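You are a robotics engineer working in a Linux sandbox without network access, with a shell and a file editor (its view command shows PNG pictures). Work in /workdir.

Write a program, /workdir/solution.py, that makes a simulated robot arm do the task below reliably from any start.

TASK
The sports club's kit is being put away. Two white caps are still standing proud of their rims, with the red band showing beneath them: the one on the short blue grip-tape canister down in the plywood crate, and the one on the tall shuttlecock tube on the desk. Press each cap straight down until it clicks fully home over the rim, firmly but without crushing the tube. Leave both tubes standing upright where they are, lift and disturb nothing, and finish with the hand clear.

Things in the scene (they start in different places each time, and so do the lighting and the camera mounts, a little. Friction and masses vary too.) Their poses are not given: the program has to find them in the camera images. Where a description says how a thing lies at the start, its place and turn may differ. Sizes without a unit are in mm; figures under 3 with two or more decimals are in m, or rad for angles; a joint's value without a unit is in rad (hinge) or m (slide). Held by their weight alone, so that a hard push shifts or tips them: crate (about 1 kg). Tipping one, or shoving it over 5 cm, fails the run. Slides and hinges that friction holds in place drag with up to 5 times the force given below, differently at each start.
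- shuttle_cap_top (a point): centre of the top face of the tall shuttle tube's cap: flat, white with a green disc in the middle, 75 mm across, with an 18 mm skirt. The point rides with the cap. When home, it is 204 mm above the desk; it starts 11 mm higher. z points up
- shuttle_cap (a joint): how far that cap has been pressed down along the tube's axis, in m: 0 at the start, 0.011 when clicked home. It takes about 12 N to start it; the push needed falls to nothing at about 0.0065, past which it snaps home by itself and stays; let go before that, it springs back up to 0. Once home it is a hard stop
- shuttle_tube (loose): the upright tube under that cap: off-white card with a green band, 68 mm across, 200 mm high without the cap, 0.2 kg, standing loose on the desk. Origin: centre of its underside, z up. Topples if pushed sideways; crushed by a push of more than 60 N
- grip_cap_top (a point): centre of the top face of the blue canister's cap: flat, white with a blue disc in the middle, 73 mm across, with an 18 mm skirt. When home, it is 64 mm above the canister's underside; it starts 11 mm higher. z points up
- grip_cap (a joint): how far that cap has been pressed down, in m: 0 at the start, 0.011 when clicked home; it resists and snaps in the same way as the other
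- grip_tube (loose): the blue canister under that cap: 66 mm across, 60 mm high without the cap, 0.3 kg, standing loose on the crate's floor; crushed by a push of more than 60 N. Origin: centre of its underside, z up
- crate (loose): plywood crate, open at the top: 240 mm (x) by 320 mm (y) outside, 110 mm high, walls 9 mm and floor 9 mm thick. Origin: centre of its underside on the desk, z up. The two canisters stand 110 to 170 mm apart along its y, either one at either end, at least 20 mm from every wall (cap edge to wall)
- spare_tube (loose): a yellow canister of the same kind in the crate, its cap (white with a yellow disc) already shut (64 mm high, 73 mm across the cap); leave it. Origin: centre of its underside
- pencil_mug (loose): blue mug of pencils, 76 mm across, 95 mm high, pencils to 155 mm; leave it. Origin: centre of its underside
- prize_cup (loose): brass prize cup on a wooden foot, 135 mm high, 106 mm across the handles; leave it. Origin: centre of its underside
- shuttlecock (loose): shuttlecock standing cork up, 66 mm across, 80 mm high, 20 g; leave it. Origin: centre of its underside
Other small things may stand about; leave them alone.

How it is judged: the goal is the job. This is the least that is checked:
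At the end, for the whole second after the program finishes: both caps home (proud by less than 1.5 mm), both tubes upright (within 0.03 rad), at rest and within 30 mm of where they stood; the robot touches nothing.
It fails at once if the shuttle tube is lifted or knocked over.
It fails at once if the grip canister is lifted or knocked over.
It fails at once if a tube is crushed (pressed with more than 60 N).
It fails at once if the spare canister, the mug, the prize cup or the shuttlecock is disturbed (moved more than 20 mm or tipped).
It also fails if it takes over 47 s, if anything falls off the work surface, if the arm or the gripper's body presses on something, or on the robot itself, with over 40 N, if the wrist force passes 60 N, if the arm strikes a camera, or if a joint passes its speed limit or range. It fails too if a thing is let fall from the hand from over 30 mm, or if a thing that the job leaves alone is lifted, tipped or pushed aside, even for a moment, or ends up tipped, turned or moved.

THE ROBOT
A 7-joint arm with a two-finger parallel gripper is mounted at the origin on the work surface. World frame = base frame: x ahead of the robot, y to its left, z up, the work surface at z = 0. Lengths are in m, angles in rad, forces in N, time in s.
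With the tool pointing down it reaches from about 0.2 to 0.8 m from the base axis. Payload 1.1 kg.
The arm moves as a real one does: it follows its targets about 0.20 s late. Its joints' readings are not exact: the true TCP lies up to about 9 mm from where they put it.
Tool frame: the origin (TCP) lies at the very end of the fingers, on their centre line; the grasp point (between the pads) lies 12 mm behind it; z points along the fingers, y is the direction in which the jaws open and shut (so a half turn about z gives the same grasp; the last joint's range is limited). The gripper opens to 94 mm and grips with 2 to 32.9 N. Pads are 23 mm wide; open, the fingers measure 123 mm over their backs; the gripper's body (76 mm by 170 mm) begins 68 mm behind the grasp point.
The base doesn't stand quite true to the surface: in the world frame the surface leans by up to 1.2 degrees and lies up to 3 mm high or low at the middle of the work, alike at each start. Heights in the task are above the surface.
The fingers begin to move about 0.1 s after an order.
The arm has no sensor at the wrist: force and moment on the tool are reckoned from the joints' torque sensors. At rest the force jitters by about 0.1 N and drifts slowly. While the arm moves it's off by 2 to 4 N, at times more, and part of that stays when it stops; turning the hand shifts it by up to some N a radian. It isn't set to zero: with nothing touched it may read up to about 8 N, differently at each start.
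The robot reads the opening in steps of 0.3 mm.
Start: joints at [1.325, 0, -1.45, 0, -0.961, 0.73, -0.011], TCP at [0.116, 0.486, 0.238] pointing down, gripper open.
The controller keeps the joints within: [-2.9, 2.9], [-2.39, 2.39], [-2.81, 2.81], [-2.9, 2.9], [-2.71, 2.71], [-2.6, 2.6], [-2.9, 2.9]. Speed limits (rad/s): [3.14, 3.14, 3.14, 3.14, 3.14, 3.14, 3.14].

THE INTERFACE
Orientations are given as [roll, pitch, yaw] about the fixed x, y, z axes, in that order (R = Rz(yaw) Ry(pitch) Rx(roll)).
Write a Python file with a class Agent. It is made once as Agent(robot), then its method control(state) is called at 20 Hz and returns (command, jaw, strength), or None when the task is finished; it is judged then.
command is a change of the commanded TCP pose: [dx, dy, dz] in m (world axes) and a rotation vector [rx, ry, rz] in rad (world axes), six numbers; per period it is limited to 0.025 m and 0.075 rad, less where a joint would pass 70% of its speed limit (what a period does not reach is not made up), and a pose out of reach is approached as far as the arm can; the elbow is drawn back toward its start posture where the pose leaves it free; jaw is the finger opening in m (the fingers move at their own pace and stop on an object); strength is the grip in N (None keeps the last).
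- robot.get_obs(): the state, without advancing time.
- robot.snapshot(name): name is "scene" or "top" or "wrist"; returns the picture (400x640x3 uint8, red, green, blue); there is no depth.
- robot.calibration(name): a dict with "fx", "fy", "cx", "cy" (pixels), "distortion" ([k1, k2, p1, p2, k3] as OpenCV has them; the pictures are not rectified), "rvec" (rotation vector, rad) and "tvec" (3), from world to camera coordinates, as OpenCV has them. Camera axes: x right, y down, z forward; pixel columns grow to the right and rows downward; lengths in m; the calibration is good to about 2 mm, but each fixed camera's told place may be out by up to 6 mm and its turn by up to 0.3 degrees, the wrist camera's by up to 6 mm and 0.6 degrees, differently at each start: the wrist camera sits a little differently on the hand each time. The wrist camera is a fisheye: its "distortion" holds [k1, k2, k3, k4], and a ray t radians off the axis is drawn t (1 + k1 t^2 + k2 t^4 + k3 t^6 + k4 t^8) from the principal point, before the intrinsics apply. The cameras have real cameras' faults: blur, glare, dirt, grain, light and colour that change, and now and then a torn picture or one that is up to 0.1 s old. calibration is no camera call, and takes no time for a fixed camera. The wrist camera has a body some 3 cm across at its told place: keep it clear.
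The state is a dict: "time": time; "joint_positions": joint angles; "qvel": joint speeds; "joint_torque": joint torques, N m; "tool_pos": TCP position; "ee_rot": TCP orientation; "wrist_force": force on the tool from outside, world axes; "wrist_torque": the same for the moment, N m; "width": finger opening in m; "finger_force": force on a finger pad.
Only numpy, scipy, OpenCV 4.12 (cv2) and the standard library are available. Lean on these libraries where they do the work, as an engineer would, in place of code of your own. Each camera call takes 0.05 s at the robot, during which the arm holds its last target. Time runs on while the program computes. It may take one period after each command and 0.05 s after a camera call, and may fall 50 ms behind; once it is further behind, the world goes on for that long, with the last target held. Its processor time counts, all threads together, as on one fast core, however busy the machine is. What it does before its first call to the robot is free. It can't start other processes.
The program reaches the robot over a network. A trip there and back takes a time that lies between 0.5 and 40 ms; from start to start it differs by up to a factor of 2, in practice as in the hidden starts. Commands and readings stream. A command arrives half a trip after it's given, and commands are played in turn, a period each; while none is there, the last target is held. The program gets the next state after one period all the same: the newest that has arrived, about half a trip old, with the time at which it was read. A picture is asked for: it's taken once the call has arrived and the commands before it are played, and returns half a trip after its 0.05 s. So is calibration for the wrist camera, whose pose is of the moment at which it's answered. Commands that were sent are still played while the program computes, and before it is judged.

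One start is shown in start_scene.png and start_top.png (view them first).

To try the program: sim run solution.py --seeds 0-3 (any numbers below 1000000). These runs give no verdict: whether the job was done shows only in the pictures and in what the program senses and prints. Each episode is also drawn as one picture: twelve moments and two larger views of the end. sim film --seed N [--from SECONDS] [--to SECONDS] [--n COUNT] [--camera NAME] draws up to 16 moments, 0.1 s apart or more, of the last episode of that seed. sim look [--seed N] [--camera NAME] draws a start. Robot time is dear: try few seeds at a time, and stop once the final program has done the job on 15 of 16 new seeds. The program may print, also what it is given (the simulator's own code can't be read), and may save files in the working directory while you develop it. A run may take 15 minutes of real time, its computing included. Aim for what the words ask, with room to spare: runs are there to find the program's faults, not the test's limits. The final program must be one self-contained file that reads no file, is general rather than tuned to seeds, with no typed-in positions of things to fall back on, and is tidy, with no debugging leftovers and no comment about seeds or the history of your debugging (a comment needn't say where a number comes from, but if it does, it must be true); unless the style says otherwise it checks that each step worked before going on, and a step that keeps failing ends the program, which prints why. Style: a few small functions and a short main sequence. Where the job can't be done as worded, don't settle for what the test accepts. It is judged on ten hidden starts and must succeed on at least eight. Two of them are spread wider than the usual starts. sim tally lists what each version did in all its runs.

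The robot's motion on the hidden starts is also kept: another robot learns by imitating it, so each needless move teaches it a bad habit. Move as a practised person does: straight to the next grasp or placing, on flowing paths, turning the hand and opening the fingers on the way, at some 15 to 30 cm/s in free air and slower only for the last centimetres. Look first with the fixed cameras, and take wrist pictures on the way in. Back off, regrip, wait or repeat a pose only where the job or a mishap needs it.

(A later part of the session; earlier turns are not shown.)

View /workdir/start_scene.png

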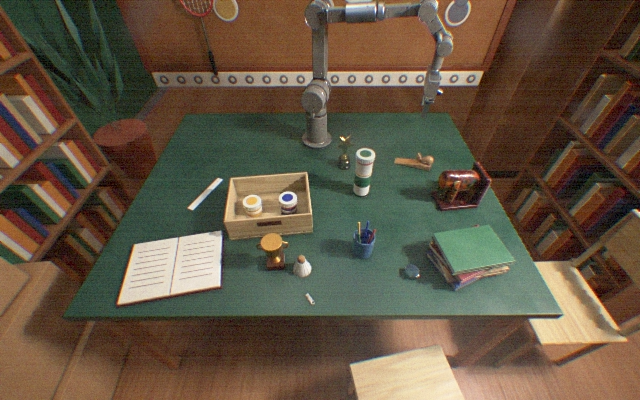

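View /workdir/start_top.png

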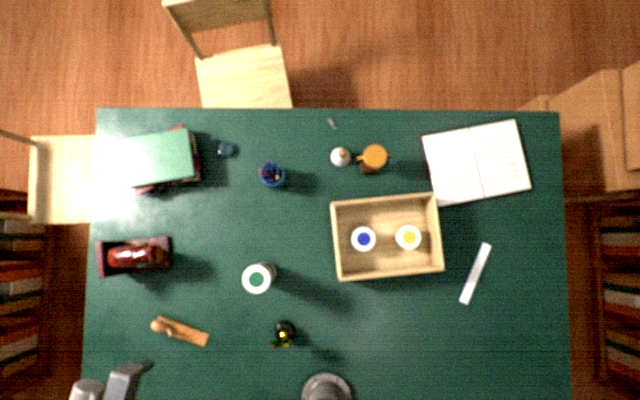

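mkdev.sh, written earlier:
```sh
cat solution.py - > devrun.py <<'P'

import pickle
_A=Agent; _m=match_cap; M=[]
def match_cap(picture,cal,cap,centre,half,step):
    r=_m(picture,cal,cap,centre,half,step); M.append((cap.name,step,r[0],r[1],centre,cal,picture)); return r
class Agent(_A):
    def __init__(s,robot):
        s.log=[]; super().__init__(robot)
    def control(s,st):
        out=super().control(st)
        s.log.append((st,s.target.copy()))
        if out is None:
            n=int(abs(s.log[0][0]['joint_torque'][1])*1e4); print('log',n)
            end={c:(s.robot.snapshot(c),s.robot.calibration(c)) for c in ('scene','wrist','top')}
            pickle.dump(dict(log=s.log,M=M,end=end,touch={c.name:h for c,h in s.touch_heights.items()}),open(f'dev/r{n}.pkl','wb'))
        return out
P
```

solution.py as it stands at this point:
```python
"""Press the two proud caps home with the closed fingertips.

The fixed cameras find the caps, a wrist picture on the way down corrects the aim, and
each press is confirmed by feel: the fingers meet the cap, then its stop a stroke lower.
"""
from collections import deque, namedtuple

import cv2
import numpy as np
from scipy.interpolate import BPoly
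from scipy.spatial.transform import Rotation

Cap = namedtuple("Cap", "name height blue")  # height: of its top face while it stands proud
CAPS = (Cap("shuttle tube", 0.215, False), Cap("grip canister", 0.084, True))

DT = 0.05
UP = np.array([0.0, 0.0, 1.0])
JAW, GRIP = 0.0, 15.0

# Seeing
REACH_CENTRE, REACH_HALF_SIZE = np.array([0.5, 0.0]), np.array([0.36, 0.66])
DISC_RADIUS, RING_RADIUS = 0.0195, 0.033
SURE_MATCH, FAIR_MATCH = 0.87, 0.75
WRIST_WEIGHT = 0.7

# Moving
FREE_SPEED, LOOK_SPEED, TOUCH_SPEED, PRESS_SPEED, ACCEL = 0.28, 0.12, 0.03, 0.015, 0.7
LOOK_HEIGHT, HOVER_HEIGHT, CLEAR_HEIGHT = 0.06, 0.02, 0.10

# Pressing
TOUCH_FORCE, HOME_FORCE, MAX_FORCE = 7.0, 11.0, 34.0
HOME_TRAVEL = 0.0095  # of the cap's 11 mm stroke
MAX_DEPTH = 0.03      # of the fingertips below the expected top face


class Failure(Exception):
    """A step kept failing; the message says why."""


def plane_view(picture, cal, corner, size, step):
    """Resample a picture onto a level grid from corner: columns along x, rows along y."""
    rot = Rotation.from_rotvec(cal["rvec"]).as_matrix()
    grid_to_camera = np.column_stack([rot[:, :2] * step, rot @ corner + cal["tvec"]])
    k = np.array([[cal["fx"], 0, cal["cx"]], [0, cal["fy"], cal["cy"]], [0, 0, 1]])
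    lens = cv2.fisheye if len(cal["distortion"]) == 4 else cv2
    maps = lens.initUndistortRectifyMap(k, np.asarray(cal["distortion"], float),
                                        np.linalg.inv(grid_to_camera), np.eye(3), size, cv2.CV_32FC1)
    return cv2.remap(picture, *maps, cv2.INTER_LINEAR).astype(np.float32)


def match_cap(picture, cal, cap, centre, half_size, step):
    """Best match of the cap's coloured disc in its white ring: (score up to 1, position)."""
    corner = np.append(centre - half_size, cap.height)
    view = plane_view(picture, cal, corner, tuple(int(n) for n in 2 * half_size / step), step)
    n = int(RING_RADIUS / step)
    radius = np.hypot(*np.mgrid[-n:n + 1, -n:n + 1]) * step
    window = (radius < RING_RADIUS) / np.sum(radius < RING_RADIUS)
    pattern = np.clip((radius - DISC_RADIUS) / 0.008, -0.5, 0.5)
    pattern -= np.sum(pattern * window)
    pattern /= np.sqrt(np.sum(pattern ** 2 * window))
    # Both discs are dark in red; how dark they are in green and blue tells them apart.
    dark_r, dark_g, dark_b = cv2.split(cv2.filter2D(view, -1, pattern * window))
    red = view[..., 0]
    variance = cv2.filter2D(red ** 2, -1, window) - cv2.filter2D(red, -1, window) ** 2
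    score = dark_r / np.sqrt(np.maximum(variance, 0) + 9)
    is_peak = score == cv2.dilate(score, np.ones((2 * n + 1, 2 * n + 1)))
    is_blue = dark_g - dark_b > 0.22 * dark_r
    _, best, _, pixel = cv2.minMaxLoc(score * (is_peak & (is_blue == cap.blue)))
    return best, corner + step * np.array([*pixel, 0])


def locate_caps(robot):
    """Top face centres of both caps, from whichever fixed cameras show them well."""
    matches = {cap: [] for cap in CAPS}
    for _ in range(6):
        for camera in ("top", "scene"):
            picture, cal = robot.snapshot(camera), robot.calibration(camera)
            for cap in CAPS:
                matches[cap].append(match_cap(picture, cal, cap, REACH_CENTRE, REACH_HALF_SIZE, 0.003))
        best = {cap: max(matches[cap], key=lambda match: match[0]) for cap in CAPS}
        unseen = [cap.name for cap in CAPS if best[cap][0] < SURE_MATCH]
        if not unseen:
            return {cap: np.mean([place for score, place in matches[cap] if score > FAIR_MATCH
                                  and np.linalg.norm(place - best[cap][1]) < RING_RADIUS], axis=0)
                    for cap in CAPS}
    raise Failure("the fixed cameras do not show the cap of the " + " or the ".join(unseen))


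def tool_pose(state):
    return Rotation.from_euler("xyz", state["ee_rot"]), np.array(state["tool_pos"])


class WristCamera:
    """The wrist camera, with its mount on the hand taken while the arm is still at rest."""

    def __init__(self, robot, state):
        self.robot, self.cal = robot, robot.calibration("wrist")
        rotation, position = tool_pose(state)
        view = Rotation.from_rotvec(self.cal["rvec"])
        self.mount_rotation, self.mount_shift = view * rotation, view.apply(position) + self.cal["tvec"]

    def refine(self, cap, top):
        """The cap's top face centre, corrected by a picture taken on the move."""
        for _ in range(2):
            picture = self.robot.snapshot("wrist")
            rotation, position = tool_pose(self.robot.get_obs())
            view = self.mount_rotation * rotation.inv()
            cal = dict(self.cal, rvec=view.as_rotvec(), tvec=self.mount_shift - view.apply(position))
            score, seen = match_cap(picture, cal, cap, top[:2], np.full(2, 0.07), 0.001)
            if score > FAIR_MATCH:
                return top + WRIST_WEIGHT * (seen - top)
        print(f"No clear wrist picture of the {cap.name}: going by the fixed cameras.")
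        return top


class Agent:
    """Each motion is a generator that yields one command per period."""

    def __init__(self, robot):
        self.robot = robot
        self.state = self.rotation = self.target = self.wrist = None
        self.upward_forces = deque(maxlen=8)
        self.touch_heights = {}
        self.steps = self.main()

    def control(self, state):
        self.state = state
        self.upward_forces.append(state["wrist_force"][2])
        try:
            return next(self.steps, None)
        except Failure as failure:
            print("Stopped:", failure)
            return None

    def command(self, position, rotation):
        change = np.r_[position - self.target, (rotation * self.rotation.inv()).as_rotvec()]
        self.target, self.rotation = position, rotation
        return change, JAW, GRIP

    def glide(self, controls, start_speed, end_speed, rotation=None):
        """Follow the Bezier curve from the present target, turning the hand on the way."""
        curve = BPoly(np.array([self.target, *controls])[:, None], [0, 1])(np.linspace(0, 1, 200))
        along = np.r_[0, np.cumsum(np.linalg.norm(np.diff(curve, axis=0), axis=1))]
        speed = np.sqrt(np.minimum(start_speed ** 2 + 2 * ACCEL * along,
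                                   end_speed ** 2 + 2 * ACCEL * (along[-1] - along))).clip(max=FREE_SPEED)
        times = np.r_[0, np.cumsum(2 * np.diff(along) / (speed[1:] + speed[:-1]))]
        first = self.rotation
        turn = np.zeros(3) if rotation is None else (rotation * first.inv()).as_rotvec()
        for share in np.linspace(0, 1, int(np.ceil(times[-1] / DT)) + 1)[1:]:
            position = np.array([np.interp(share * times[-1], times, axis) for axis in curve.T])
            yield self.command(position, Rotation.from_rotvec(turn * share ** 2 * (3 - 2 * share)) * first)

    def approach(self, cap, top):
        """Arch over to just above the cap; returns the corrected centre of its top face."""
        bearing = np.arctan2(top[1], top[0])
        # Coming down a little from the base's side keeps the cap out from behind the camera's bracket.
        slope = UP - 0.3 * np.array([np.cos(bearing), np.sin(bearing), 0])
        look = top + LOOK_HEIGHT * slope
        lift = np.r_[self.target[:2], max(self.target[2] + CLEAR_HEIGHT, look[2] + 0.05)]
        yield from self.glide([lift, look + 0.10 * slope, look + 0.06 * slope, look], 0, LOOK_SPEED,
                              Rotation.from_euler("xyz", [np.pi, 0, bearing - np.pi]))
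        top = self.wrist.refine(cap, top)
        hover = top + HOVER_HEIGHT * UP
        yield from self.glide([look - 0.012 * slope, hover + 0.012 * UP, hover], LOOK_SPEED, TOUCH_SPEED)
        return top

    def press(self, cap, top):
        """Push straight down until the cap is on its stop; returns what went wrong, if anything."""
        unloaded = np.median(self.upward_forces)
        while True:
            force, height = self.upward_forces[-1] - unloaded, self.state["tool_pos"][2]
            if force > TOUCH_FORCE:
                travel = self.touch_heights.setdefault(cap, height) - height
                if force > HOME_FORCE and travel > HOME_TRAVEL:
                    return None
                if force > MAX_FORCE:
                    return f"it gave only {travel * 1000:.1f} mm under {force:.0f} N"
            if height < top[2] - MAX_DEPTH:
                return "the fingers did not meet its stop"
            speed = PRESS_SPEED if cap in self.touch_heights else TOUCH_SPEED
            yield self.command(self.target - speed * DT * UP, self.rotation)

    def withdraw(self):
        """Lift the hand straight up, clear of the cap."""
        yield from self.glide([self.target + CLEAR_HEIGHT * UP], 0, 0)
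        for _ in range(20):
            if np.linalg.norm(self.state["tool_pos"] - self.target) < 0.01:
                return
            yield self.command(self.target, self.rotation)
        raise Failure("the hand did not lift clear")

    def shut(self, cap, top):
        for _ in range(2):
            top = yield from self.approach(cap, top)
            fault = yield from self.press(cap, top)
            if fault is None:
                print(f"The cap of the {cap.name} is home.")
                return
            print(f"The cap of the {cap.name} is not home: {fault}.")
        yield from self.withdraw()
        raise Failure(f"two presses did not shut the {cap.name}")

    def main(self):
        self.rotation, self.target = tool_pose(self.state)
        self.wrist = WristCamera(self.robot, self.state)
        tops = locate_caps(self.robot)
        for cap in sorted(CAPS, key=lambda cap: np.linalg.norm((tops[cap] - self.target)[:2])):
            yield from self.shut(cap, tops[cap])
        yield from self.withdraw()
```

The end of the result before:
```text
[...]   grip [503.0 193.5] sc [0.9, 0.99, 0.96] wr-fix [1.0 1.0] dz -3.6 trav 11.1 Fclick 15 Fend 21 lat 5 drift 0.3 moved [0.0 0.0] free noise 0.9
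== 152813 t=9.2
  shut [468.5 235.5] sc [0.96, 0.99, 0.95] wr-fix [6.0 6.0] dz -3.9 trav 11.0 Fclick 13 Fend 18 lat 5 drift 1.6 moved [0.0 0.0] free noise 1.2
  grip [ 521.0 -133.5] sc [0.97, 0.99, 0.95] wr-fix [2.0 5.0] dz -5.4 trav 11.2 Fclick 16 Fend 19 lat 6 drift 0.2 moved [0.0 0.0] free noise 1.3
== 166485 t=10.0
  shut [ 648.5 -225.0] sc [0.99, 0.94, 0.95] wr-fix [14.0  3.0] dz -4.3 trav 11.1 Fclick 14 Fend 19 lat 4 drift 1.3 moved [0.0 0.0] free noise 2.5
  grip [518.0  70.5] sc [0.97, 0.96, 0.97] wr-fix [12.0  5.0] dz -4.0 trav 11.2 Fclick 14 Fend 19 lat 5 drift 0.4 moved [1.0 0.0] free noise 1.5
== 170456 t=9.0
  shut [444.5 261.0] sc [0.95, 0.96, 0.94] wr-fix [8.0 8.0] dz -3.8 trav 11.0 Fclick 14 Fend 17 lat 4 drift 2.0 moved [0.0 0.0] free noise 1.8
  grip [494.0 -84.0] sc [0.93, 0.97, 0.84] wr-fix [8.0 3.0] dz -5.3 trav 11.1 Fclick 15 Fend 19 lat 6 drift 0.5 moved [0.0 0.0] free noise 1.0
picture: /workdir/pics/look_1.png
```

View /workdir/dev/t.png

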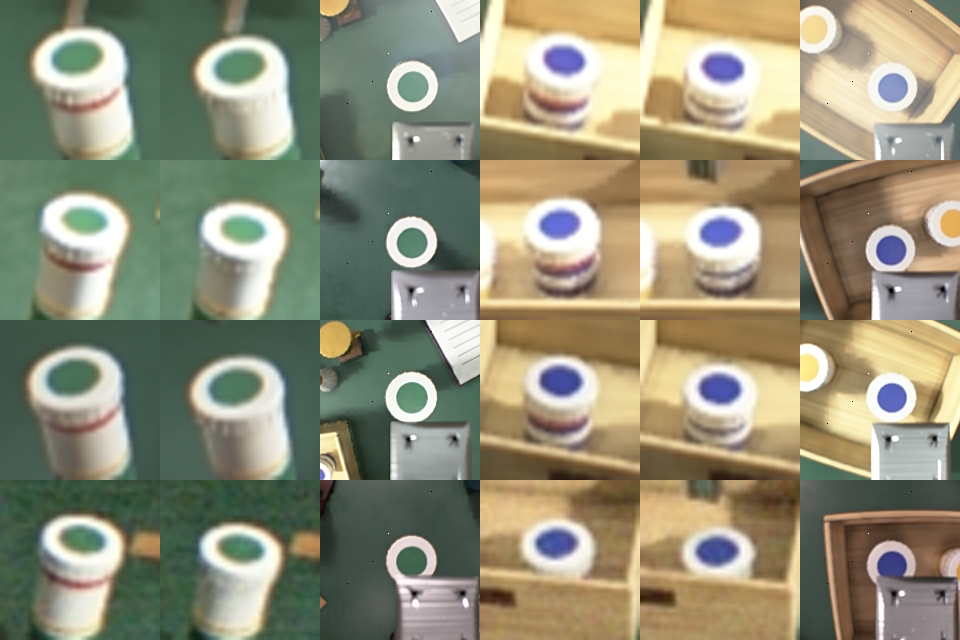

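```bash
cd /workdir; sed -i 's/CLEAR_HEIGHT = 0.06, 0.02, 0.10/CLEAR_HEIGHT = 0.068, 0.02, 0.10/; s/slope = UP - 0.3 \*/slope = UP - 0.35 */' solution.py
cat solution.py - > aim.py <<'P'

_A=Agent; _m=match_cap
def match_cap(picture,cal,cap,centre,half,step):
    r=_m(picture,cal,cap,centre,half,step)
    if step<.002: print('   ',cap.name,round(r[0],2),r[1])
    return r
class Agent(_A):
    def press(s,cap,top):
        print('    aim',top)
        o=np.r_[top[:2]/np.linalg.norm(top[:2]),0]
        yield from s.glide([top+.1*UP-.035*o],0,0)
        for _ in range(14): yield s.command(s.target,s.rotation)
        s.wrist.refine(cap,top)
        yield from s.glide([top+.02*UP],0,TOUCH_SPEED)
        r=yield from super().press(cap,top)
        import pickle; pickle.dump((s.robot.snapshot('scene'),s.robot.calibration('scene'),top),open(f'dev/a{cap.blue}{int(top[0]*1e5)}.pkl','wb'))
        return r
P
sim run aim.py --seeds 4-7 | grep -v drawn
python3 - <<'E'
import pickle,glob,cv2,numpy as np
from scipy.spatial.transform import Rotation as R
T=[]
for f in sorted(glob.glob('dev/a*.pkl')):
    pic,k,top=pickle.load(open(f,'rb'))
    q=R.from_rotvec(k['rvec']).apply(top)+k['tvec']; uv=(k['fx']*q[0]/q[2]+k['cx'],k['fy']*q[1]/q[2]+k['cy'])
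    T.append(cv2.resize(cv2.getRectSubPix(pic,(50,50),uv),(300,300),interpolation=cv2.INTER_CUBIC)[:,:,::-1])
cv2.imwrite('dev/t.png',np.vstack([np.hstack(T[:4]),np.hstack(T[4:])]))
E
cat > sweep.py <<'E'
import numpy as np, solution as S
from scipy.spatial.transform import Rotation as R
class W:
    def refine(s,c,t): return t
def run(a,cap,top):
    out=[]
    for _ in a.approach(cap,top): out.append((a.target,a.rotation))
    a.target=top-[0,0,.018]; return out
g=lambda x,y,z:np.stack(np.meshgrid(x,y,z),-1).reshape(-1,3)
L=np.linspace
hand=np.vstack([g(L(-.012,.012,3),L(-.02,.02,3),L(-.08,0,9)),g(L(-.038,.038,5),L(-.085,.085,11),L(-.16,-.08,5)),g(L(-.09,-.04,4),L(-.01,.03,3),L(-.17,-.12,3))])
rng=np.random.default_rng(0)
for sep in (.14,.16,.2,.25,.35):
  worst=[9,9]; wall=9
  for _ in range(150):
    b=np.array([rng.uniform(.35,.65),rng.uniform(-.35,.4),.084]); an=rng.uniform(0,6.28)
    t=np.array([b[0]+sep*np.cos(an),b[1]+sep*np.sin(an),.215])
    if not .3<t[0]<.72 or abs(t[1])>.42: continue
    a=S.Agent(None); a.wrist=W(); a.target=np.array([.116,.486,.238]); a.rotation=R.from_euler('xyz',[np.pi,0,-1.8056])
    tops=dict(zip(S.CAPS,(t,b)))
    for k,cap in enumerate(sorted(S.CAPS,key=lambda c:np.linalg.norm((tops[c]-a.target)[:2]))):
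        path=run(a,cap,tops[cap])+([(a.target,a.rotation)] if cap.blue else [])
        for p,r in path:
            if np.linalg.norm((p-b)[:2])>.03 and p[2]<.2 and np.linalg.norm((p-t)[:2])>.03: wall=min(wall,p[2]-.11)
            if np.linalg.norm((p-t)[:2])<.035: continue
            q=p+r.apply(hand); H=.204 if (k==1 and cap.blue) else .215
            d=np.hypot(np.maximum(np.linalg.norm(q[:,:2]-t[:2],axis=1)-.0375,0),np.maximum(q[:,2]-H,0)).min()
            worst[k]=min(worst[k],d)
  print(sep,np.round(worst,3),round(wall,3))
E
python3 sweep.py
```

View /workdir/dev/t.png

```text
seed 4: ran (16.01 s)
  peaks (forces smoothed over 0.04 s; joint_speed as a share of its limit): {'wrist_N': 21.97, 'joint_speed': 0.22}
  printed:
        grip canister 0.98 [0.53   0.0745 0.084 ]
        aim [0.5264 0.0733 0.084 ]
        grip canister 0.94 [0.5244 0.0773 0.084 ]
    The cap of the grip canister is home.
        shuttle tube 0.95 [ 0.6625 -0.222   0.215 ]
        aim [ 0.6583 -0.2229  0.215 ]
        shuttle tube 0.9 [ 0.6583 -0.2179  0.215 ]
    The cap of the shuttle tube is home.
seed 5: ran (15.01 s)
  peaks (forces smoothed over 0.04 s; joint_speed as a share of its limit): {'wrist_N': 21.3, 'joint_speed': 0.2}
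  printed:
        shuttle tube 0.94 [0.4525 0.269  0.215 ]
        aim [0.4501 0.2666 0.215 ]
        shuttle tube 0.9 [0.4471 0.2696 0.215 ]
    The cap of the shuttle tube is home.
        grip canister 0.89 [ 0.502 -0.081  0.084]
        aim [ 0.4996 -0.0819  0.084 ]
        grip canister 0.87 [ 0.4976 -0.0769  0.084 ]
    The cap of the grip canister is home.
seed 6: ran (15.74 s)
  peaks (forces smoothed over 0.04 s; joint_speed as a share of its limit): {'wrist_N': 21.64, 'joint_speed': 0.19}
  printed:
        grip canister 0.91 [0.541 0.218 0.084]
        aim [0.5395 0.2165 0.084 ]
        grip canister 0.85 [0.5325 0.2185 0.084 ]
    The cap of the grip canister is home.
        shuttle tube 0.9 [ 0.68   -0.1015  0.215 ]
        aim [ 0.6782 -0.103   0.215 ]
        shuttle tube 0.82 [ 0.6732 -0.096   0.215 ]
    The cap of the shuttle tube is home.
seed 7: ran (14.92 s)
  peaks (forces smoothed over 0.04 s; joint_speed as a share of its limit): {'wrist_N': 18.99, 'joint_speed': 0.21}
  printed:
        shuttle tube 0.96 [0.455  0.1935 0.215 ]
        aim [0.4514 0.1926 0.215 ]
        shuttle tube 0.89 [0.4414 0.1976 0.215 ]
    The cap of the shuttle tube is home.
        grip canister 0.96 [ 0.577 -0.076  0.084]
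        aim [ 0.5746 -0.0775  0.084 ]
        grip canister 0.93 [ 0.5696 -0.0715  0.084 ]
    The cap of the grip canister is home.
4 run
0.14 [0.004 0.005] 0.065
0.16 [0.022 0.025] 0.065
0.2 [0.06  0.042] 0.065
0.25 [0.1   0.039] 0.065
0.35 [0.1   0.037] 0.065
```

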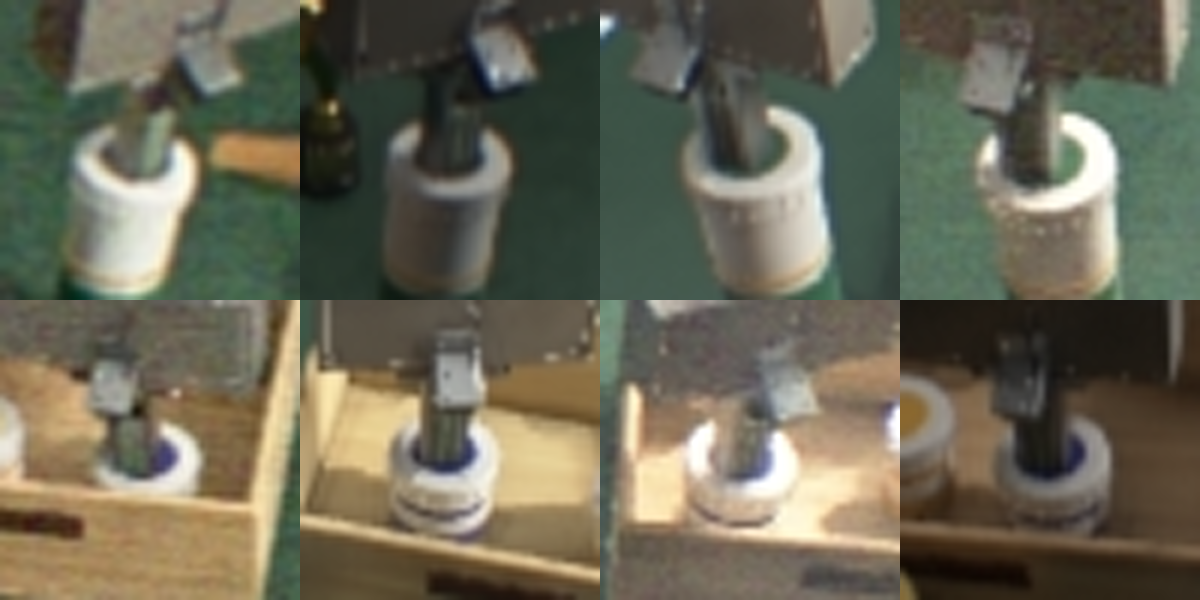

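```bash
cd /workdir; python3 - <<'E'
s=open('solution.py').read()
s=s.replace('''            picture = self.robot.snapshot("wrist")
            rotation, position = tool_pose(self.robot.get_obs())
''','''            before = self.robot.get_obs()
            picture = self.robot.snapshot("wrist")
            rotation, position = tool_pose(self.robot.get_obs())
            position = (position + before["tool_pos"]) / 2  # the hand moves on during the call
''')
s=s.replace("7.0, 11.0, 34.0","7.0, 11.0, 30.0").replace('''HOME_TRAVEL = 0.0095  # of the cap's 11 mm stroke
MAX_DEPTH = 0.03      #''','''HOME_TRAVEL = 0.009  # well past the snap point, where only the stop can resist
MAX_DEPTH = 0.035    #''')
s=s.replace('''                    return None
                if force > MAX''','''                    print(f"The cap of the {cap.name} is home: it went down {travel * 1000:.1f} mm.")
                    return None
                if force > MAX''').replace('''                print(f"The cap of the {cap.name} is home.")
''','')
s=s.replace('''    def shut(self, cap, top):
''','''    def shut(self, cap, top):
        """Press one cap home, with a fresh look and a second press if the first one fails."""
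''')
open('solution.py','w').write(s)
E
(cat solution.py; echo "HOME_TRAVEL=0.02") > fault.py; sim run fault.py --seeds 6 | grep -v drawn
sh mkdev.sh; sim run devrun.py --seeds 4,7,8,9 > out.txt; grep -v drawn out.txt; python3 rep.py $(awk '/ log /{print $2}' out.txt)
```

View /workdir/dev/t.png

```text
seed 6: ran (11.63 s)
  peaks (forces smoothed over 0.04 s; joint_speed as a share of its limit): {'wrist_N': 39.17, 'joint_speed': 0.19}
  printed:
    The cap of the grip canister is not home: it gave only 11.3 mm under 32 N.
    The cap of the grip canister is not home: it gave only 11.2 mm under 30 N.
    Stopped: two presses did not shut the grip canister
1 run
seed 4: ran (11.55 s)
  peaks (forces smoothed over 0.04 s; joint_speed as a share of its limit): {'wrist_N': 19.21, 'joint_speed': 0.22}
  printed:
    The cap of the grip canister is home: it went down 11.1 mm.
    The cap of the shuttle tube is home: it went down 11.1 mm.
    log 166485
seed 7: ran (10.66 s)
  peaks (forces smoothed over 0.04 s; joint_speed as a share of its limit): {'wrist_N': 20.15, 'joint_speed': 0.21}
  printed:
    The cap of the shuttle tube is home: it went down 11.0 mm.
    The cap of the grip canister is home: it went down 11.1 mm.
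    log 158200
seed 8: ran (11.56 s)
  peaks (forces smoothed over 0.04 s; joint_speed as a share of its limit): {'wrist_N': 21.2, 'joint_speed': 0.18}
  printed:
    The cap of the grip canister is home: it went down 11.1 mm.
    The cap of the shuttle tube is home: it went down 11.0 mm.
    log 140606
seed 9: ran (10.88 s)
  peaks (forces smoothed over 0.04 s; joint_speed as a share of its limit): {'wrist_N': 20.75, 'joint_speed': 0.2}
  printed:
    The cap of the shuttle tube is home: it went down 11.0 mm.
    The cap of the grip canister is home: it went down 11.1 mm.
    log 165102
4 run
== 166485 t=10.0
  shut [ 648.5 -225.0] sc [0.99, 0.94, 0.94] wr-fix [11.0  6.0] dz -4.3 trav 11.1 Fclick 16 Fend 18 lat 4 drift 1.1 moved [1.0 0.0] free noise 2.4
  grip [518.0  70.5] sc [0.97, 0.96, 0.97] wr-fix [8.0 6.0] dz -4.0 trav 11.1 Fclick 14 Fend 18 lat 5 drift 0.4 moved [1.0 0.0] free noise 1.5
== 158200 t=9.2
  shut [443.0 190.5] sc [0.96, 0.94, 0.95] wr-fix [8.0 3.0] dz -4.4 trav 11.0 Fclick 12 Fend 19 lat 3 drift 1.7 moved [0.0 0.0] free noise 1.5
  grip [569.0 -81.0] sc [0.96, 0.96, 0.95] wr-fix [4.0 8.0] dz -4.3 trav 11.2 Fclick 15 Fend 17 lat 6 drift 0.4 moved [0.0 1.0] free noise 1.2
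== 140606 t=10.0
  shut [ 575.0 -172.5] sc [0.98, 0.98, 0.93] wr-fix [ 0.0 10.0] dz -5.1 trav 11.0 Fclick 16 Fend 20 lat 5 drift 1.6 moved [1.0 0.0] free noise 1.2
  grip [392.0 411.0] sc [0.97, 0.96, 0.95] wr-fix [-13.0   8.0] dz -3.7 trav 11.1 Fclick 17 Fend 19 lat 6 drift 0.2 moved [0.0 0.0] free noise 1.4
== 165102 t=9.4
  shut [432.5 285.0] sc [0.87, 0.97, 0.92] wr-fix [-1.0  0.0] dz -3.9 trav 11.0 Fclick 16 Fend 21 lat 6 drift 1.8 moved [1.0 0.0] free noise 2.2
  grip [ 573.5 -160.5] sc [0.89, 0.97, 0.95] wr-fix [0.0 0.0] dz -4.8 trav 11.2 Fclick 14 Fend 18 lat 8 drift 0.4 moved [0.0 0.0] free noise 1.8
```

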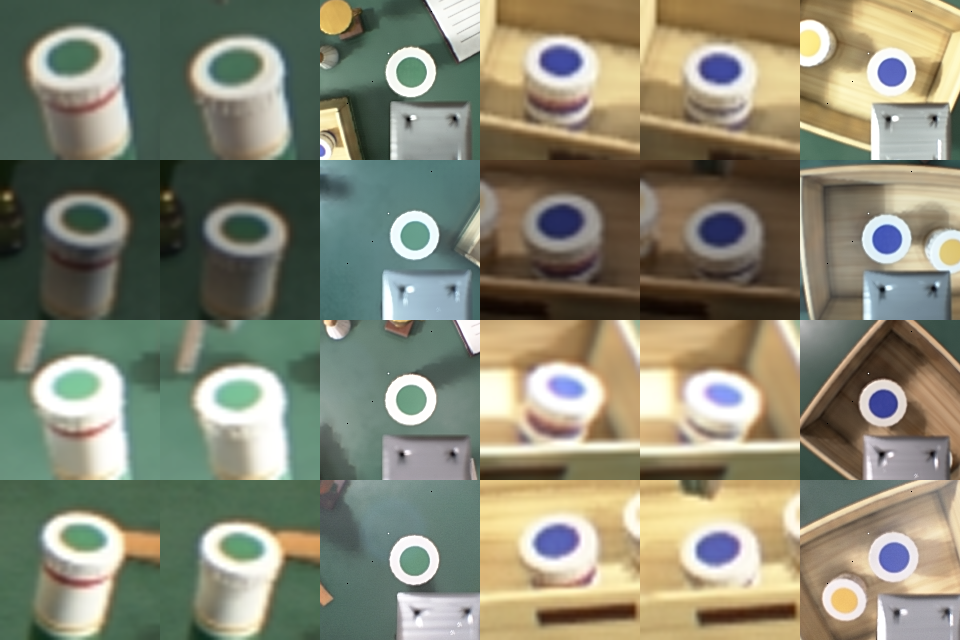

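```bash
cd /workdir; python3 - <<'E'
import pickle,glob,cv2,numpy as np,solution as S
orig=cv2.minMaxLoc; sec=[]
def spy(a):
    v=np.sort(a[a>0])[::-1]; sec.append((round(v[0],2),round(v[1],2))); return orig(a)
cv2.minMaxLoc=spy
for f in glob.glob('dev/p*.pkl'):
    d=pickle.load(open(f,'rb'))
    for c in ('top','scene'):
        for p in d[c]:
            for cap in S.CAPS: S.match_cap(p,d[c+'_cal'],cap,S.REACH_CENTRE,S.REACH_HALF_SIZE,.003)
a=np.array(sec); print('lowest best',np.sort(a[:,0])[:12],'highest runner-up',np.sort(a[:,1])[-8:])
E
```

```text
lowest best [0.53 0.63 0.65 0.8  0.88 0.89 0.91 0.91 0.92 0.92 0.93 0.93] highest runner-up [0.77 0.79 0.8  0.81 0.82 0.82 0.84 0.85]
```

```bash
cd /workdir; sim run solution.py --seeds 1000-1015 | tee final.txt | grep -v -e drawn -e printed; python3 - <<'E'
import re,cv2,numpy as np
fs=re.findall(r'picture: (\S+)',open('final.txt').read()); print(fs)
ims=[cv2.imread(f) for f in fs]
T=[np.hstack([im[30:180,50:250],im[480:630,950:1150]]) for im in ims]
T=[cv2.resize(t,None,fx=1.25,fy=1.25,interpolation=cv2.INTER_CUBIC) for t in T]
cv2.imwrite('dev/t.png',np.vstack([np.hstack(T[i:i+4]) for i in range(0,len(T),4)]))
T=[im[675:] for im in ims]; T=[cv2.resize(t,None,fx=.8,fy=.8,interpolation=cv2.INTER_AREA) for t in T]
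for k in (0,1): cv2.imwrite(f'dev/e{k}.png',np.vstack([np.hstack(T[i:i+2]) for i in range(8*k,8*k+8,2)]))
E
```

View /workdir/dev/t.png

```text
seed 1000: ran (11.56 s)
  peaks (forces smoothed over 0.04 s; joint_speed as a share of its limit): {'wrist_N': 21.08, 'joint_speed': 0.19}
    The cap of the grip canister is home: it went down 11.1 mm.
    The cap of the shuttle tube is home: it went down 11.0 mm.
seed 1001: ran (11.66 s)
  peaks (forces smoothed over 0.04 s; joint_speed as a share of its limit): {'wrist_N': 19.19, 'joint_speed': 0.19}
    The cap of the grip canister is home: it went down 11.0 mm.
    The cap of the shuttle tube is home: it went down 11.0 mm.
seed 1002: ran (11.22 s, 0.05 s of it while the program computed)
  peaks (forces smoothed over 0.04 s; joint_speed as a share of its limit): {'wrist_N': 21.76, 'joint_speed': 0.19}
    The cap of the grip canister is home: it went down 11.1 mm.
    The cap of the shuttle tube is home: it went down 11.0 mm.
seed 1003: ran (11.3 s)
  peaks (forces smoothed over 0.04 s; joint_speed as a share of its limit): {'wrist_N': 19.01, 'joint_speed': 0.2}
    The cap of the grip canister is home: it went down 11.0 mm.
    The cap of the shuttle tube is home: it went down 11.0 mm.
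seed 1004: ran (11.57 s)
  peaks (forces smoothed over 0.04 s; joint_speed as a share of its limit): {'wrist_N': 18.4, 'joint_speed': 0.18}
    The cap of the grip canister is home: it went down 11.0 mm.
    The cap of the shuttle tube is home: it went down 11.0 mm.
seed 1005: ran (11.93 s)
  peaks (forces smoothed over 0.04 s; joint_speed as a share of its limit): {'wrist_N': 17.1, 'joint_speed': 0.17}
    The cap of the grip canister is home: it went down 11.0 mm.
    The cap of the shuttle tube is home: it went down 11.1 mm.
seed 1006: ran (11.43 s)
  peaks (forces smoothed over 0.04 s; joint_speed as a share of its limit): {'wrist_N': 19.87, 'joint_speed': 0.19}
    The cap of the grip canister is home: it went down 11.1 mm.
    The cap of the shuttle tube is home: it went down 11.0 mm.
seed 1007: ran (11.2 s)
  peaks (forces smoothed over 0.04 s; joint_speed as a share of its limit): {'wrist_N': 20.21, 'joint_speed': 0.17}
    The cap of the shuttle tube is home: it went down 11.0 mm.
    The cap of the grip canister is home: it went down 11.1 mm.
seed 1008: ran (11.63 s, 0.05 s of it while the program computed)
  peaks (forces smoothed over 0.04 s; joint_speed as a share of its limit): {'wrist_N': 21.36, 'joint_speed': 0.22}
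    The cap of the grip canister is home: it went down 11.1 mm.
    The cap of the shuttle tube is home: it went down 11.0 mm.
seed 1009: ran (10.97 s)
  peaks (forces smoothed over 0.04 s; joint_speed as a share of its limit): {'wrist_N': 19.33, 'joint_speed': 0.2}
    The cap of the grip canister is home: it went down 11.0 mm.
    The cap of the shuttle tube is home: it went down 11.0 mm.
seed 1010: ran (10.28 s, 0.05 s of it while the program computed)
  peaks (forces smoothed over 0.04 s; joint_speed as a share of its limit): {'wrist_N': 19.92, 'joint_speed': 0.24}
    The cap of the shuttle tube is home: it went down 11.0 mm.
    The cap of the grip canister is home: it went down 11.1 mm.
seed 1011: ran (11.47 s)
  peaks (forces smoothed over 0.04 s; joint_speed as a share of its limit): {'wrist_N': 19.66, 'joint_speed': 0.21}
    The cap of the shuttle tube is home: it went down 11.0 mm.
    The cap of the grip canister is home: it went down 11.1 mm.
seed 1012: ran (10.9 s)
  peaks (forces smoothed over 0.04 s; joint_speed as a share of its limit): {'wrist_N': 20.41, 'joint_speed': 0.22}
    The cap of the grip canister is home: it went down 10.9 mm.
    The cap of the shuttle tube is home: it went down 11.1 mm.
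seed 1013: ran (11.52 s)
  peaks (forces smoothed over 0.04 s; joint_speed as a share of its limit): {'wrist_N': 18.72, 'joint_speed': 0.19}
    The cap of the grip canister is home: it went down 11.0 mm.
    The cap of the shuttle tube is home: it went down 11.0 mm.
seed 1014: ran (11.22 s)
  peaks (forces smoothed over 0.04 s; joint_speed as a share of its limit): {'wrist_N': 19.64, 'joint_speed': 0.23}
    The cap of the grip canister is home: it went down 11.1 mm.
    The cap of the shuttle tube is home: it went down 11.1 mm.
seed 1015: ran (11.93 s)
  peaks (forces smoothed over 0.04 s; joint_speed as a share of its limit): {'wrist_N': 20.16, 'joint_speed': 0.19}
    The cap of the shuttle tube is home: it went down 11.0 mm.
    The cap of the grip canister is home: it went down 11.1 mm.
16 run
['/workdir/pics/film_51_1000.png', '/workdir/pics/film_51_1001.png', '/workdir/pics/film_51_1002.png', '/workdir/pics/film_51_1003.png', '/workdir/pics/film_51_1004.png', '/workdir/pics/film_51_1005.png', '/workdir/pics/film_51_1006.png', '/workdir/pics/film_51_1007.png', '/workdir/pics/film_51_1008.png', '/workdir/pics/film_51_1009.png', '/workdir/pics/film_51_1010.png', '/workdir/pics/film_51_1011.png', '/workdir/pics/film_51_1012.png', '/workdir/pics/film_51_1013.png', '/workdir/pics/film_51_1014.png', '/workdir/pics/film_51_1015.png']
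```

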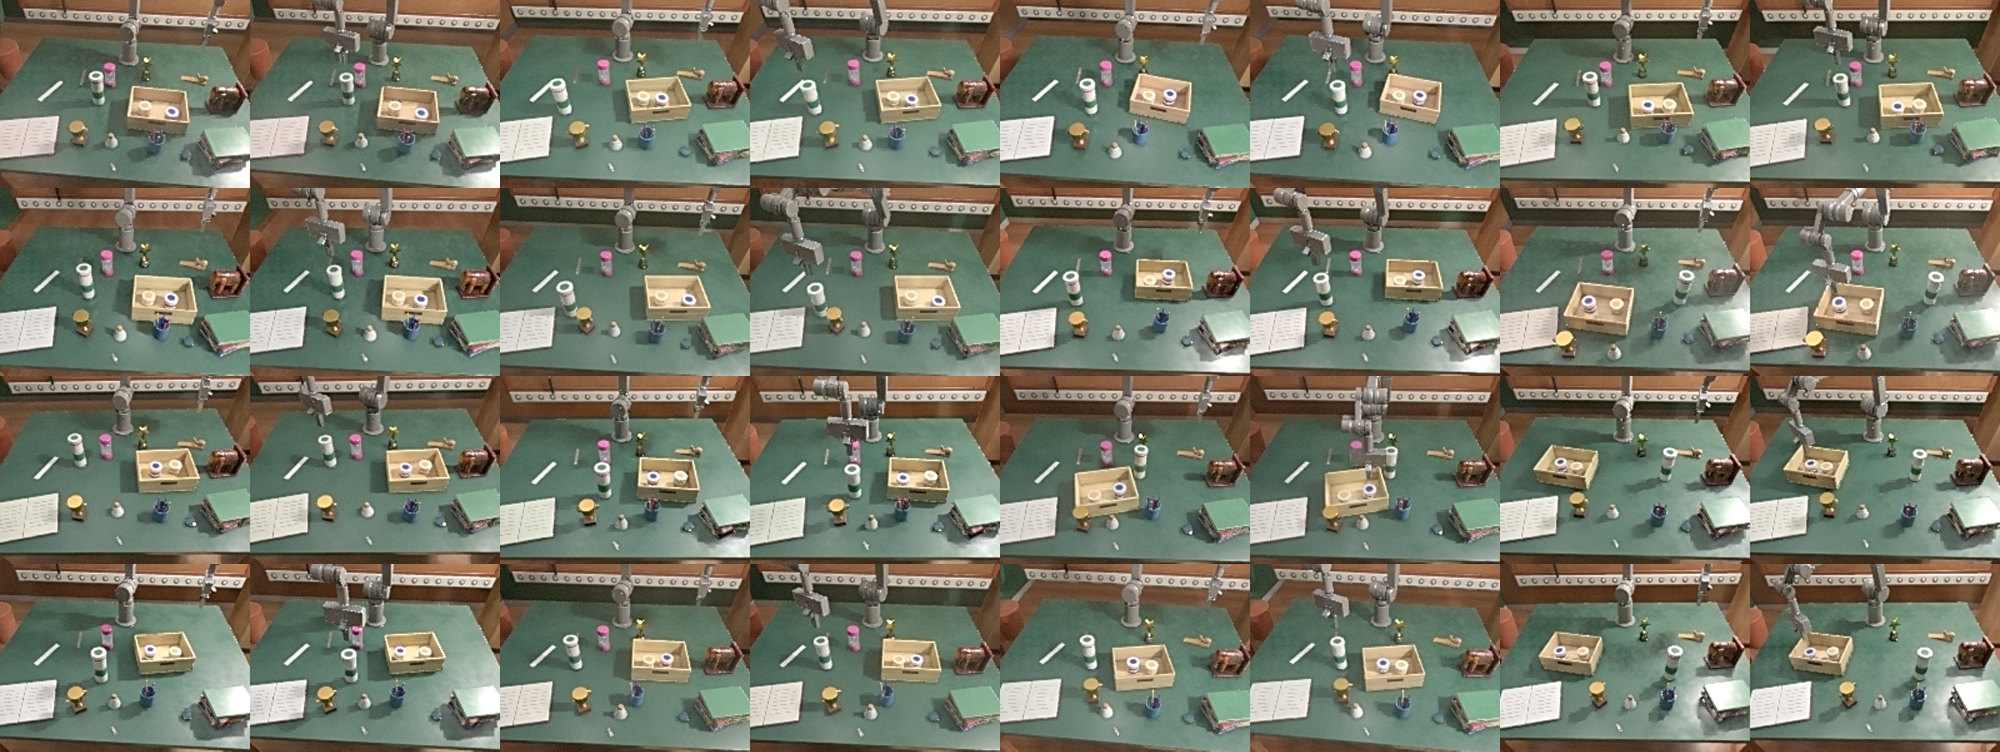

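View /workdir/pics/film_51_1010.png

```bash
cd /workdir; mv aim.py det.py devrun.py fault.py geo.py mkdev.sh mont.py probe.py rep.py show.py sweep.py out.txt final.txt dev/; rm -rf __pycache__; sim tally; sed -n 85,215p solution.py
```

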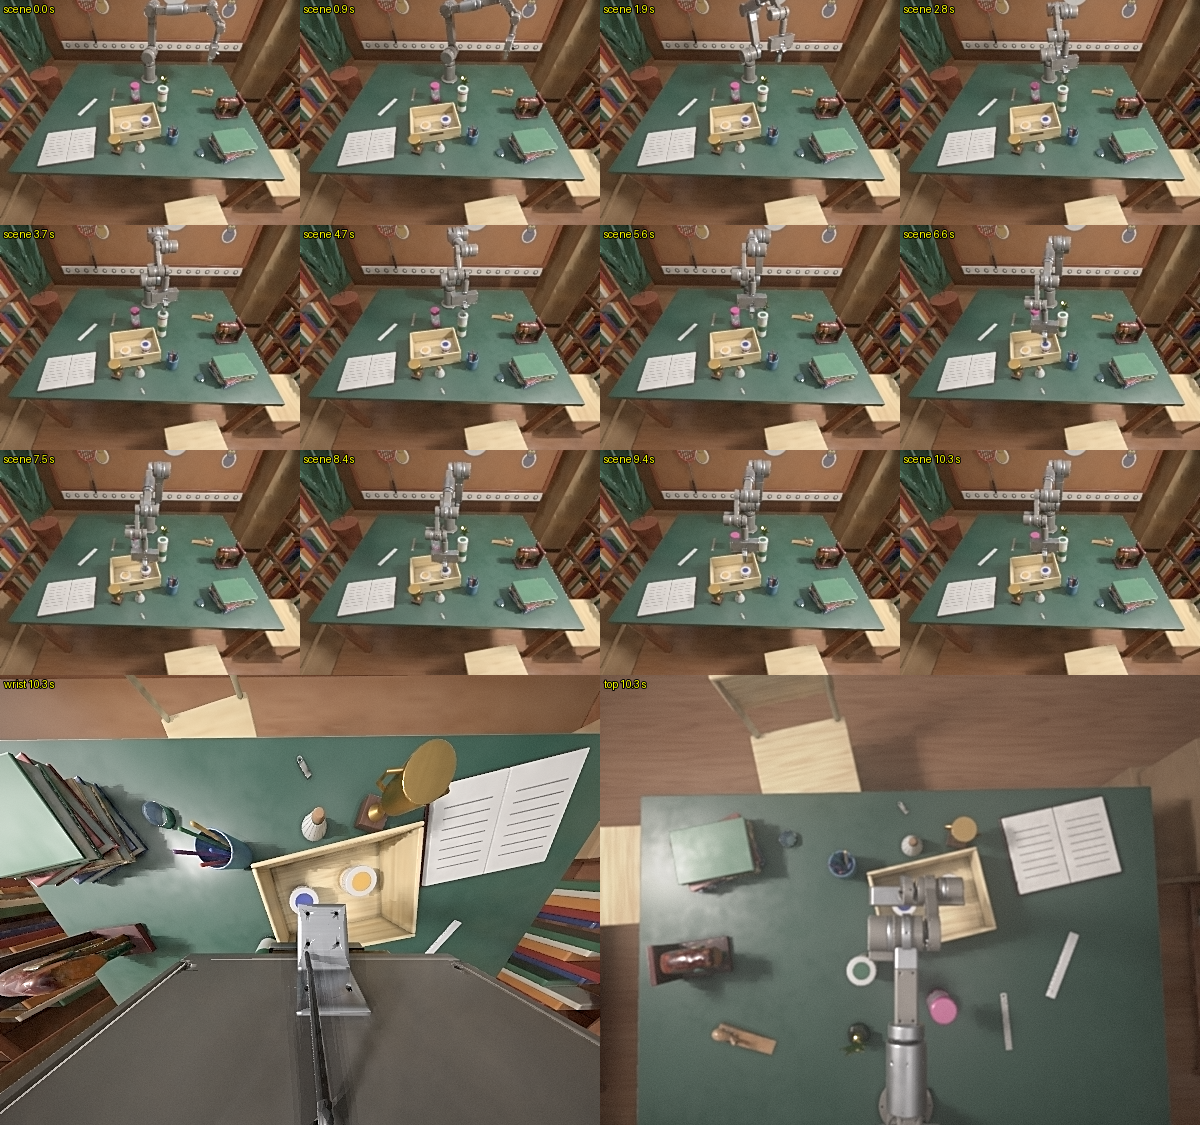

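```text
version 1, probe.py: 8 runs, on seeds 0-7; peak wrist force 0 N, highest fall 0 mm, largest shift of a thing to be left alone 0 mm
version 2, probe.py: 12 runs, on seeds 0-11; peak wrist force 0 N, highest fall 0 mm, largest shift of a thing to be left alone 0 mm
version 3, devrun.py: 2 runs, on seeds 0-1; peak wrist force 37 N, highest fall 0 mm, largest shift of a thing to be left alone 1 mm
version 4, devrun.py: 4 runs, on seeds 2-5; peak wrist force 21 N, highest fall 0 mm, largest shift of a thing to be left alone 0 mm
version 5, aim.py: 4 runs, on seeds 4-7; peak wrist force 22 N, highest fall 0 mm, largest shift of a thing to be left alone 0 mm
version 6, fault.py: 1 runs, on seeds 6; peak wrist force 39 N, highest fall 0 mm, largest shift of a thing to be left alone 0 mm
version 7, devrun.py: 4 runs, on seeds 4,7-9; peak wrist force 21 N, highest fall 0 mm, largest shift of a thing to be left alone 0 mm
version 8, solution.py as it stands: 16 runs, on seeds 1000-1015; peak wrist force 22 N, highest fall 0 mm, largest shift of a thing to be left alone 0 mm
                    for cap in CAPS}
    raise Failure("the fixed cameras do not show the cap of the " + " or the ".join(unseen))


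def tool_pose(state):
    return Rotation.from_euler("xyz", state["ee_rot"]), np.array(state["tool_pos"])


class WristCamera:
    """The wrist camera, with its mount on the hand taken while the arm is still at rest."""

    def __init__(self, robot, state):
        self.robot, self.cal = robot, robot.calibration("wrist")
        rotation, position = tool_pose(state)
        view = Rotation.from_rotvec(self.cal["rvec"])
        self.mount_rotation, self.mount_shift = view * rotation, view.apply(position) + self.cal["tvec"]

    def refine(self, cap, top):
        """The cap's top face centre, corrected by a picture taken on the move."""
        for _ in range(2):
            before = self.robot.get_obs()
            picture = self.robot.snapshot("wrist")
            rotation, position = tool_pose(self.robot.get_obs())
            position = (position + before["tool_pos"]) / 2  # the hand moves on during the call
            view = self.mount_rotation * rotation.inv()
            cal = dict(self.cal, rvec=view.as_rotvec(), tvec=self.mount_shift - view.apply(position))
            score, seen = match_cap(picture, cal, cap, top[:2], np.full(2, 0.07), 0.001)
            if score > FAIR_MATCH:
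                return top + WRIST_WEIGHT * (seen - top)
        print(f"No clear wrist picture of the {cap.name}: going by the fixed cameras.")
        return top


class Agent:
    """Each motion is a generator that yields one command per period."""

    def __init__(self, robot):
        self.robot = robot
        self.state = self.rotation = self.target = self.wrist = None
        self.upward_forces = deque(maxlen=8)
        self.touch_heights = {}
        self.steps = self.main()

    def control(self, state):
        self.state = state
        self.upward_forces.append(state["wrist_force"][2])
        try:
            return next(self.steps, None)
        except Failure as failure:
            print("Stopped:", failure)
            return None

    def command(self, position, rotation):
        change = np.r_[position - self.target, (rotation * self.rotation.inv()).as_rotvec()]
        self.target, self.rotation = position, rotation
        return change, JAW, GRIP

    def glide(self, controls, start_speed, end_speed, rotation=None):
        """Follow the Bezier curve from the present target, turning the hand on the way."""
        curve = BPoly(np.array([self.target, *controls])[:, None], [0, 1])(np.linspace(0, 1, 200))
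        along = np.r_[0, np.cumsum(np.linalg.norm(np.diff(curve, axis=0), axis=1))]
        speed = np.sqrt(np.minimum(start_speed ** 2 + 2 * ACCEL * along,
                                   end_speed ** 2 + 2 * ACCEL * (along[-1] - along))).clip(max=FREE_SPEED)
        times = np.r_[0, np.cumsum(2 * np.diff(along) / (speed[1:] + speed[:-1]))]
        first = self.rotation
        turn = np.zeros(3) if rotation is None else (rotation * first.inv()).as_rotvec()
        for share in np.linspace(0, 1, int(np.ceil(times[-1] / DT)) + 1)[1:]:
            position = np.array([np.interp(share * times[-1], times, axis) for axis in curve.T])
            yield self.command(position, Rotation.from_rotvec(turn * share ** 2 * (3 - 2 * share)) * first)

    def approach(self, cap, top):
        """Arch over to just above the cap; returns the corrected centre of its top face."""
        bearing = np.arctan2(top[1], top[0])
        # Coming down a little from the base's side keeps the cap out from behind the camera's bracket.
        slope = UP - 0.35 * np.array([np.cos(bearing), np.sin(bearing), 0])
        look = top + LOOK_HEIGHT * slope
        lift = np.r_[self.target[:2], max(self.target[2] + CLEAR_HEIGHT, look[2] + 0.05)]
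        yield from self.glide([lift, look + 0.10 * slope, look + 0.06 * slope, look], 0, LOOK_SPEED,
                              Rotation.from_euler("xyz", [np.pi, 0, bearing - np.pi]))
        top = self.wrist.refine(cap, top)
        hover = top + HOVER_HEIGHT * UP
        yield from self.glide([look - 0.012 * slope, hover + 0.012 * UP, hover], LOOK_SPEED, TOUCH_SPEED)
        return top

    def press(self, cap, top):
        """Push straight down until the cap is on its stop; returns what went wrong, if anything."""
        unloaded = np.median(self.upward_forces)
        while True:
            force, height = self.upward_forces[-1] - unloaded, self.state["tool_pos"][2]
            if force > TOUCH_FORCE:
                travel = self.touch_heights.setdefault(cap, height) - height
                if force > HOME_FORCE and travel > HOME_TRAVEL:
                    print(f"The cap of the {cap.name} is home: it went down {travel * 1000:.1f} mm.")
                    return None
                if force > MAX_FORCE:
                    return f"it gave only {travel * 1000:.1f} mm under {force:.0f} N"
            if height < top[2] - MAX_DEPTH:
                return "the fingers did not meet its stop"
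            speed = PRESS_SPEED if cap in self.touch_heights else TOUCH_SPEED
            yield self.command(self.target - speed * DT * UP, self.rotation)

    def withdraw(self):
        """Lift the hand straight up, clear of the cap."""
        yield from self.glide([self.target + CLEAR_HEIGHT * UP], 0, 0)
        for _ in range(20):
            if np.linalg.norm(self.state["tool_pos"] - self.target) < 0.01:
                return
            yield self.command(self.target, self.rotation)
        raise Failure("the hand did not lift clear")

    def shut(self, cap, top):
        """Press one cap home, with a fresh look and a second press if the first one fails."""
        for _ in range(2):
            top = yield from self.approach(cap, top)
            fault = yield from self.press(cap, top)
            if fault is None:
                return
            print(f"The cap of the {cap.name} is not home: {fault}.")
        yield from self.withdraw()
        raise Failure(f"two presses did not shut the {cap.name}")

    def main(self):
        self.rotation, self.target = tool_pose(self.state)
        self.wrist = WristCamera(self.robot, self.state)
        tops = locate_caps(self.robot)
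        for cap in sorted(CAPS, key=lambda cap: np.linalg.norm((tops[cap] - self.target)[:2])):
            yield from self.shut(cap, tops[cap])
        yield from self.withdraw()
```

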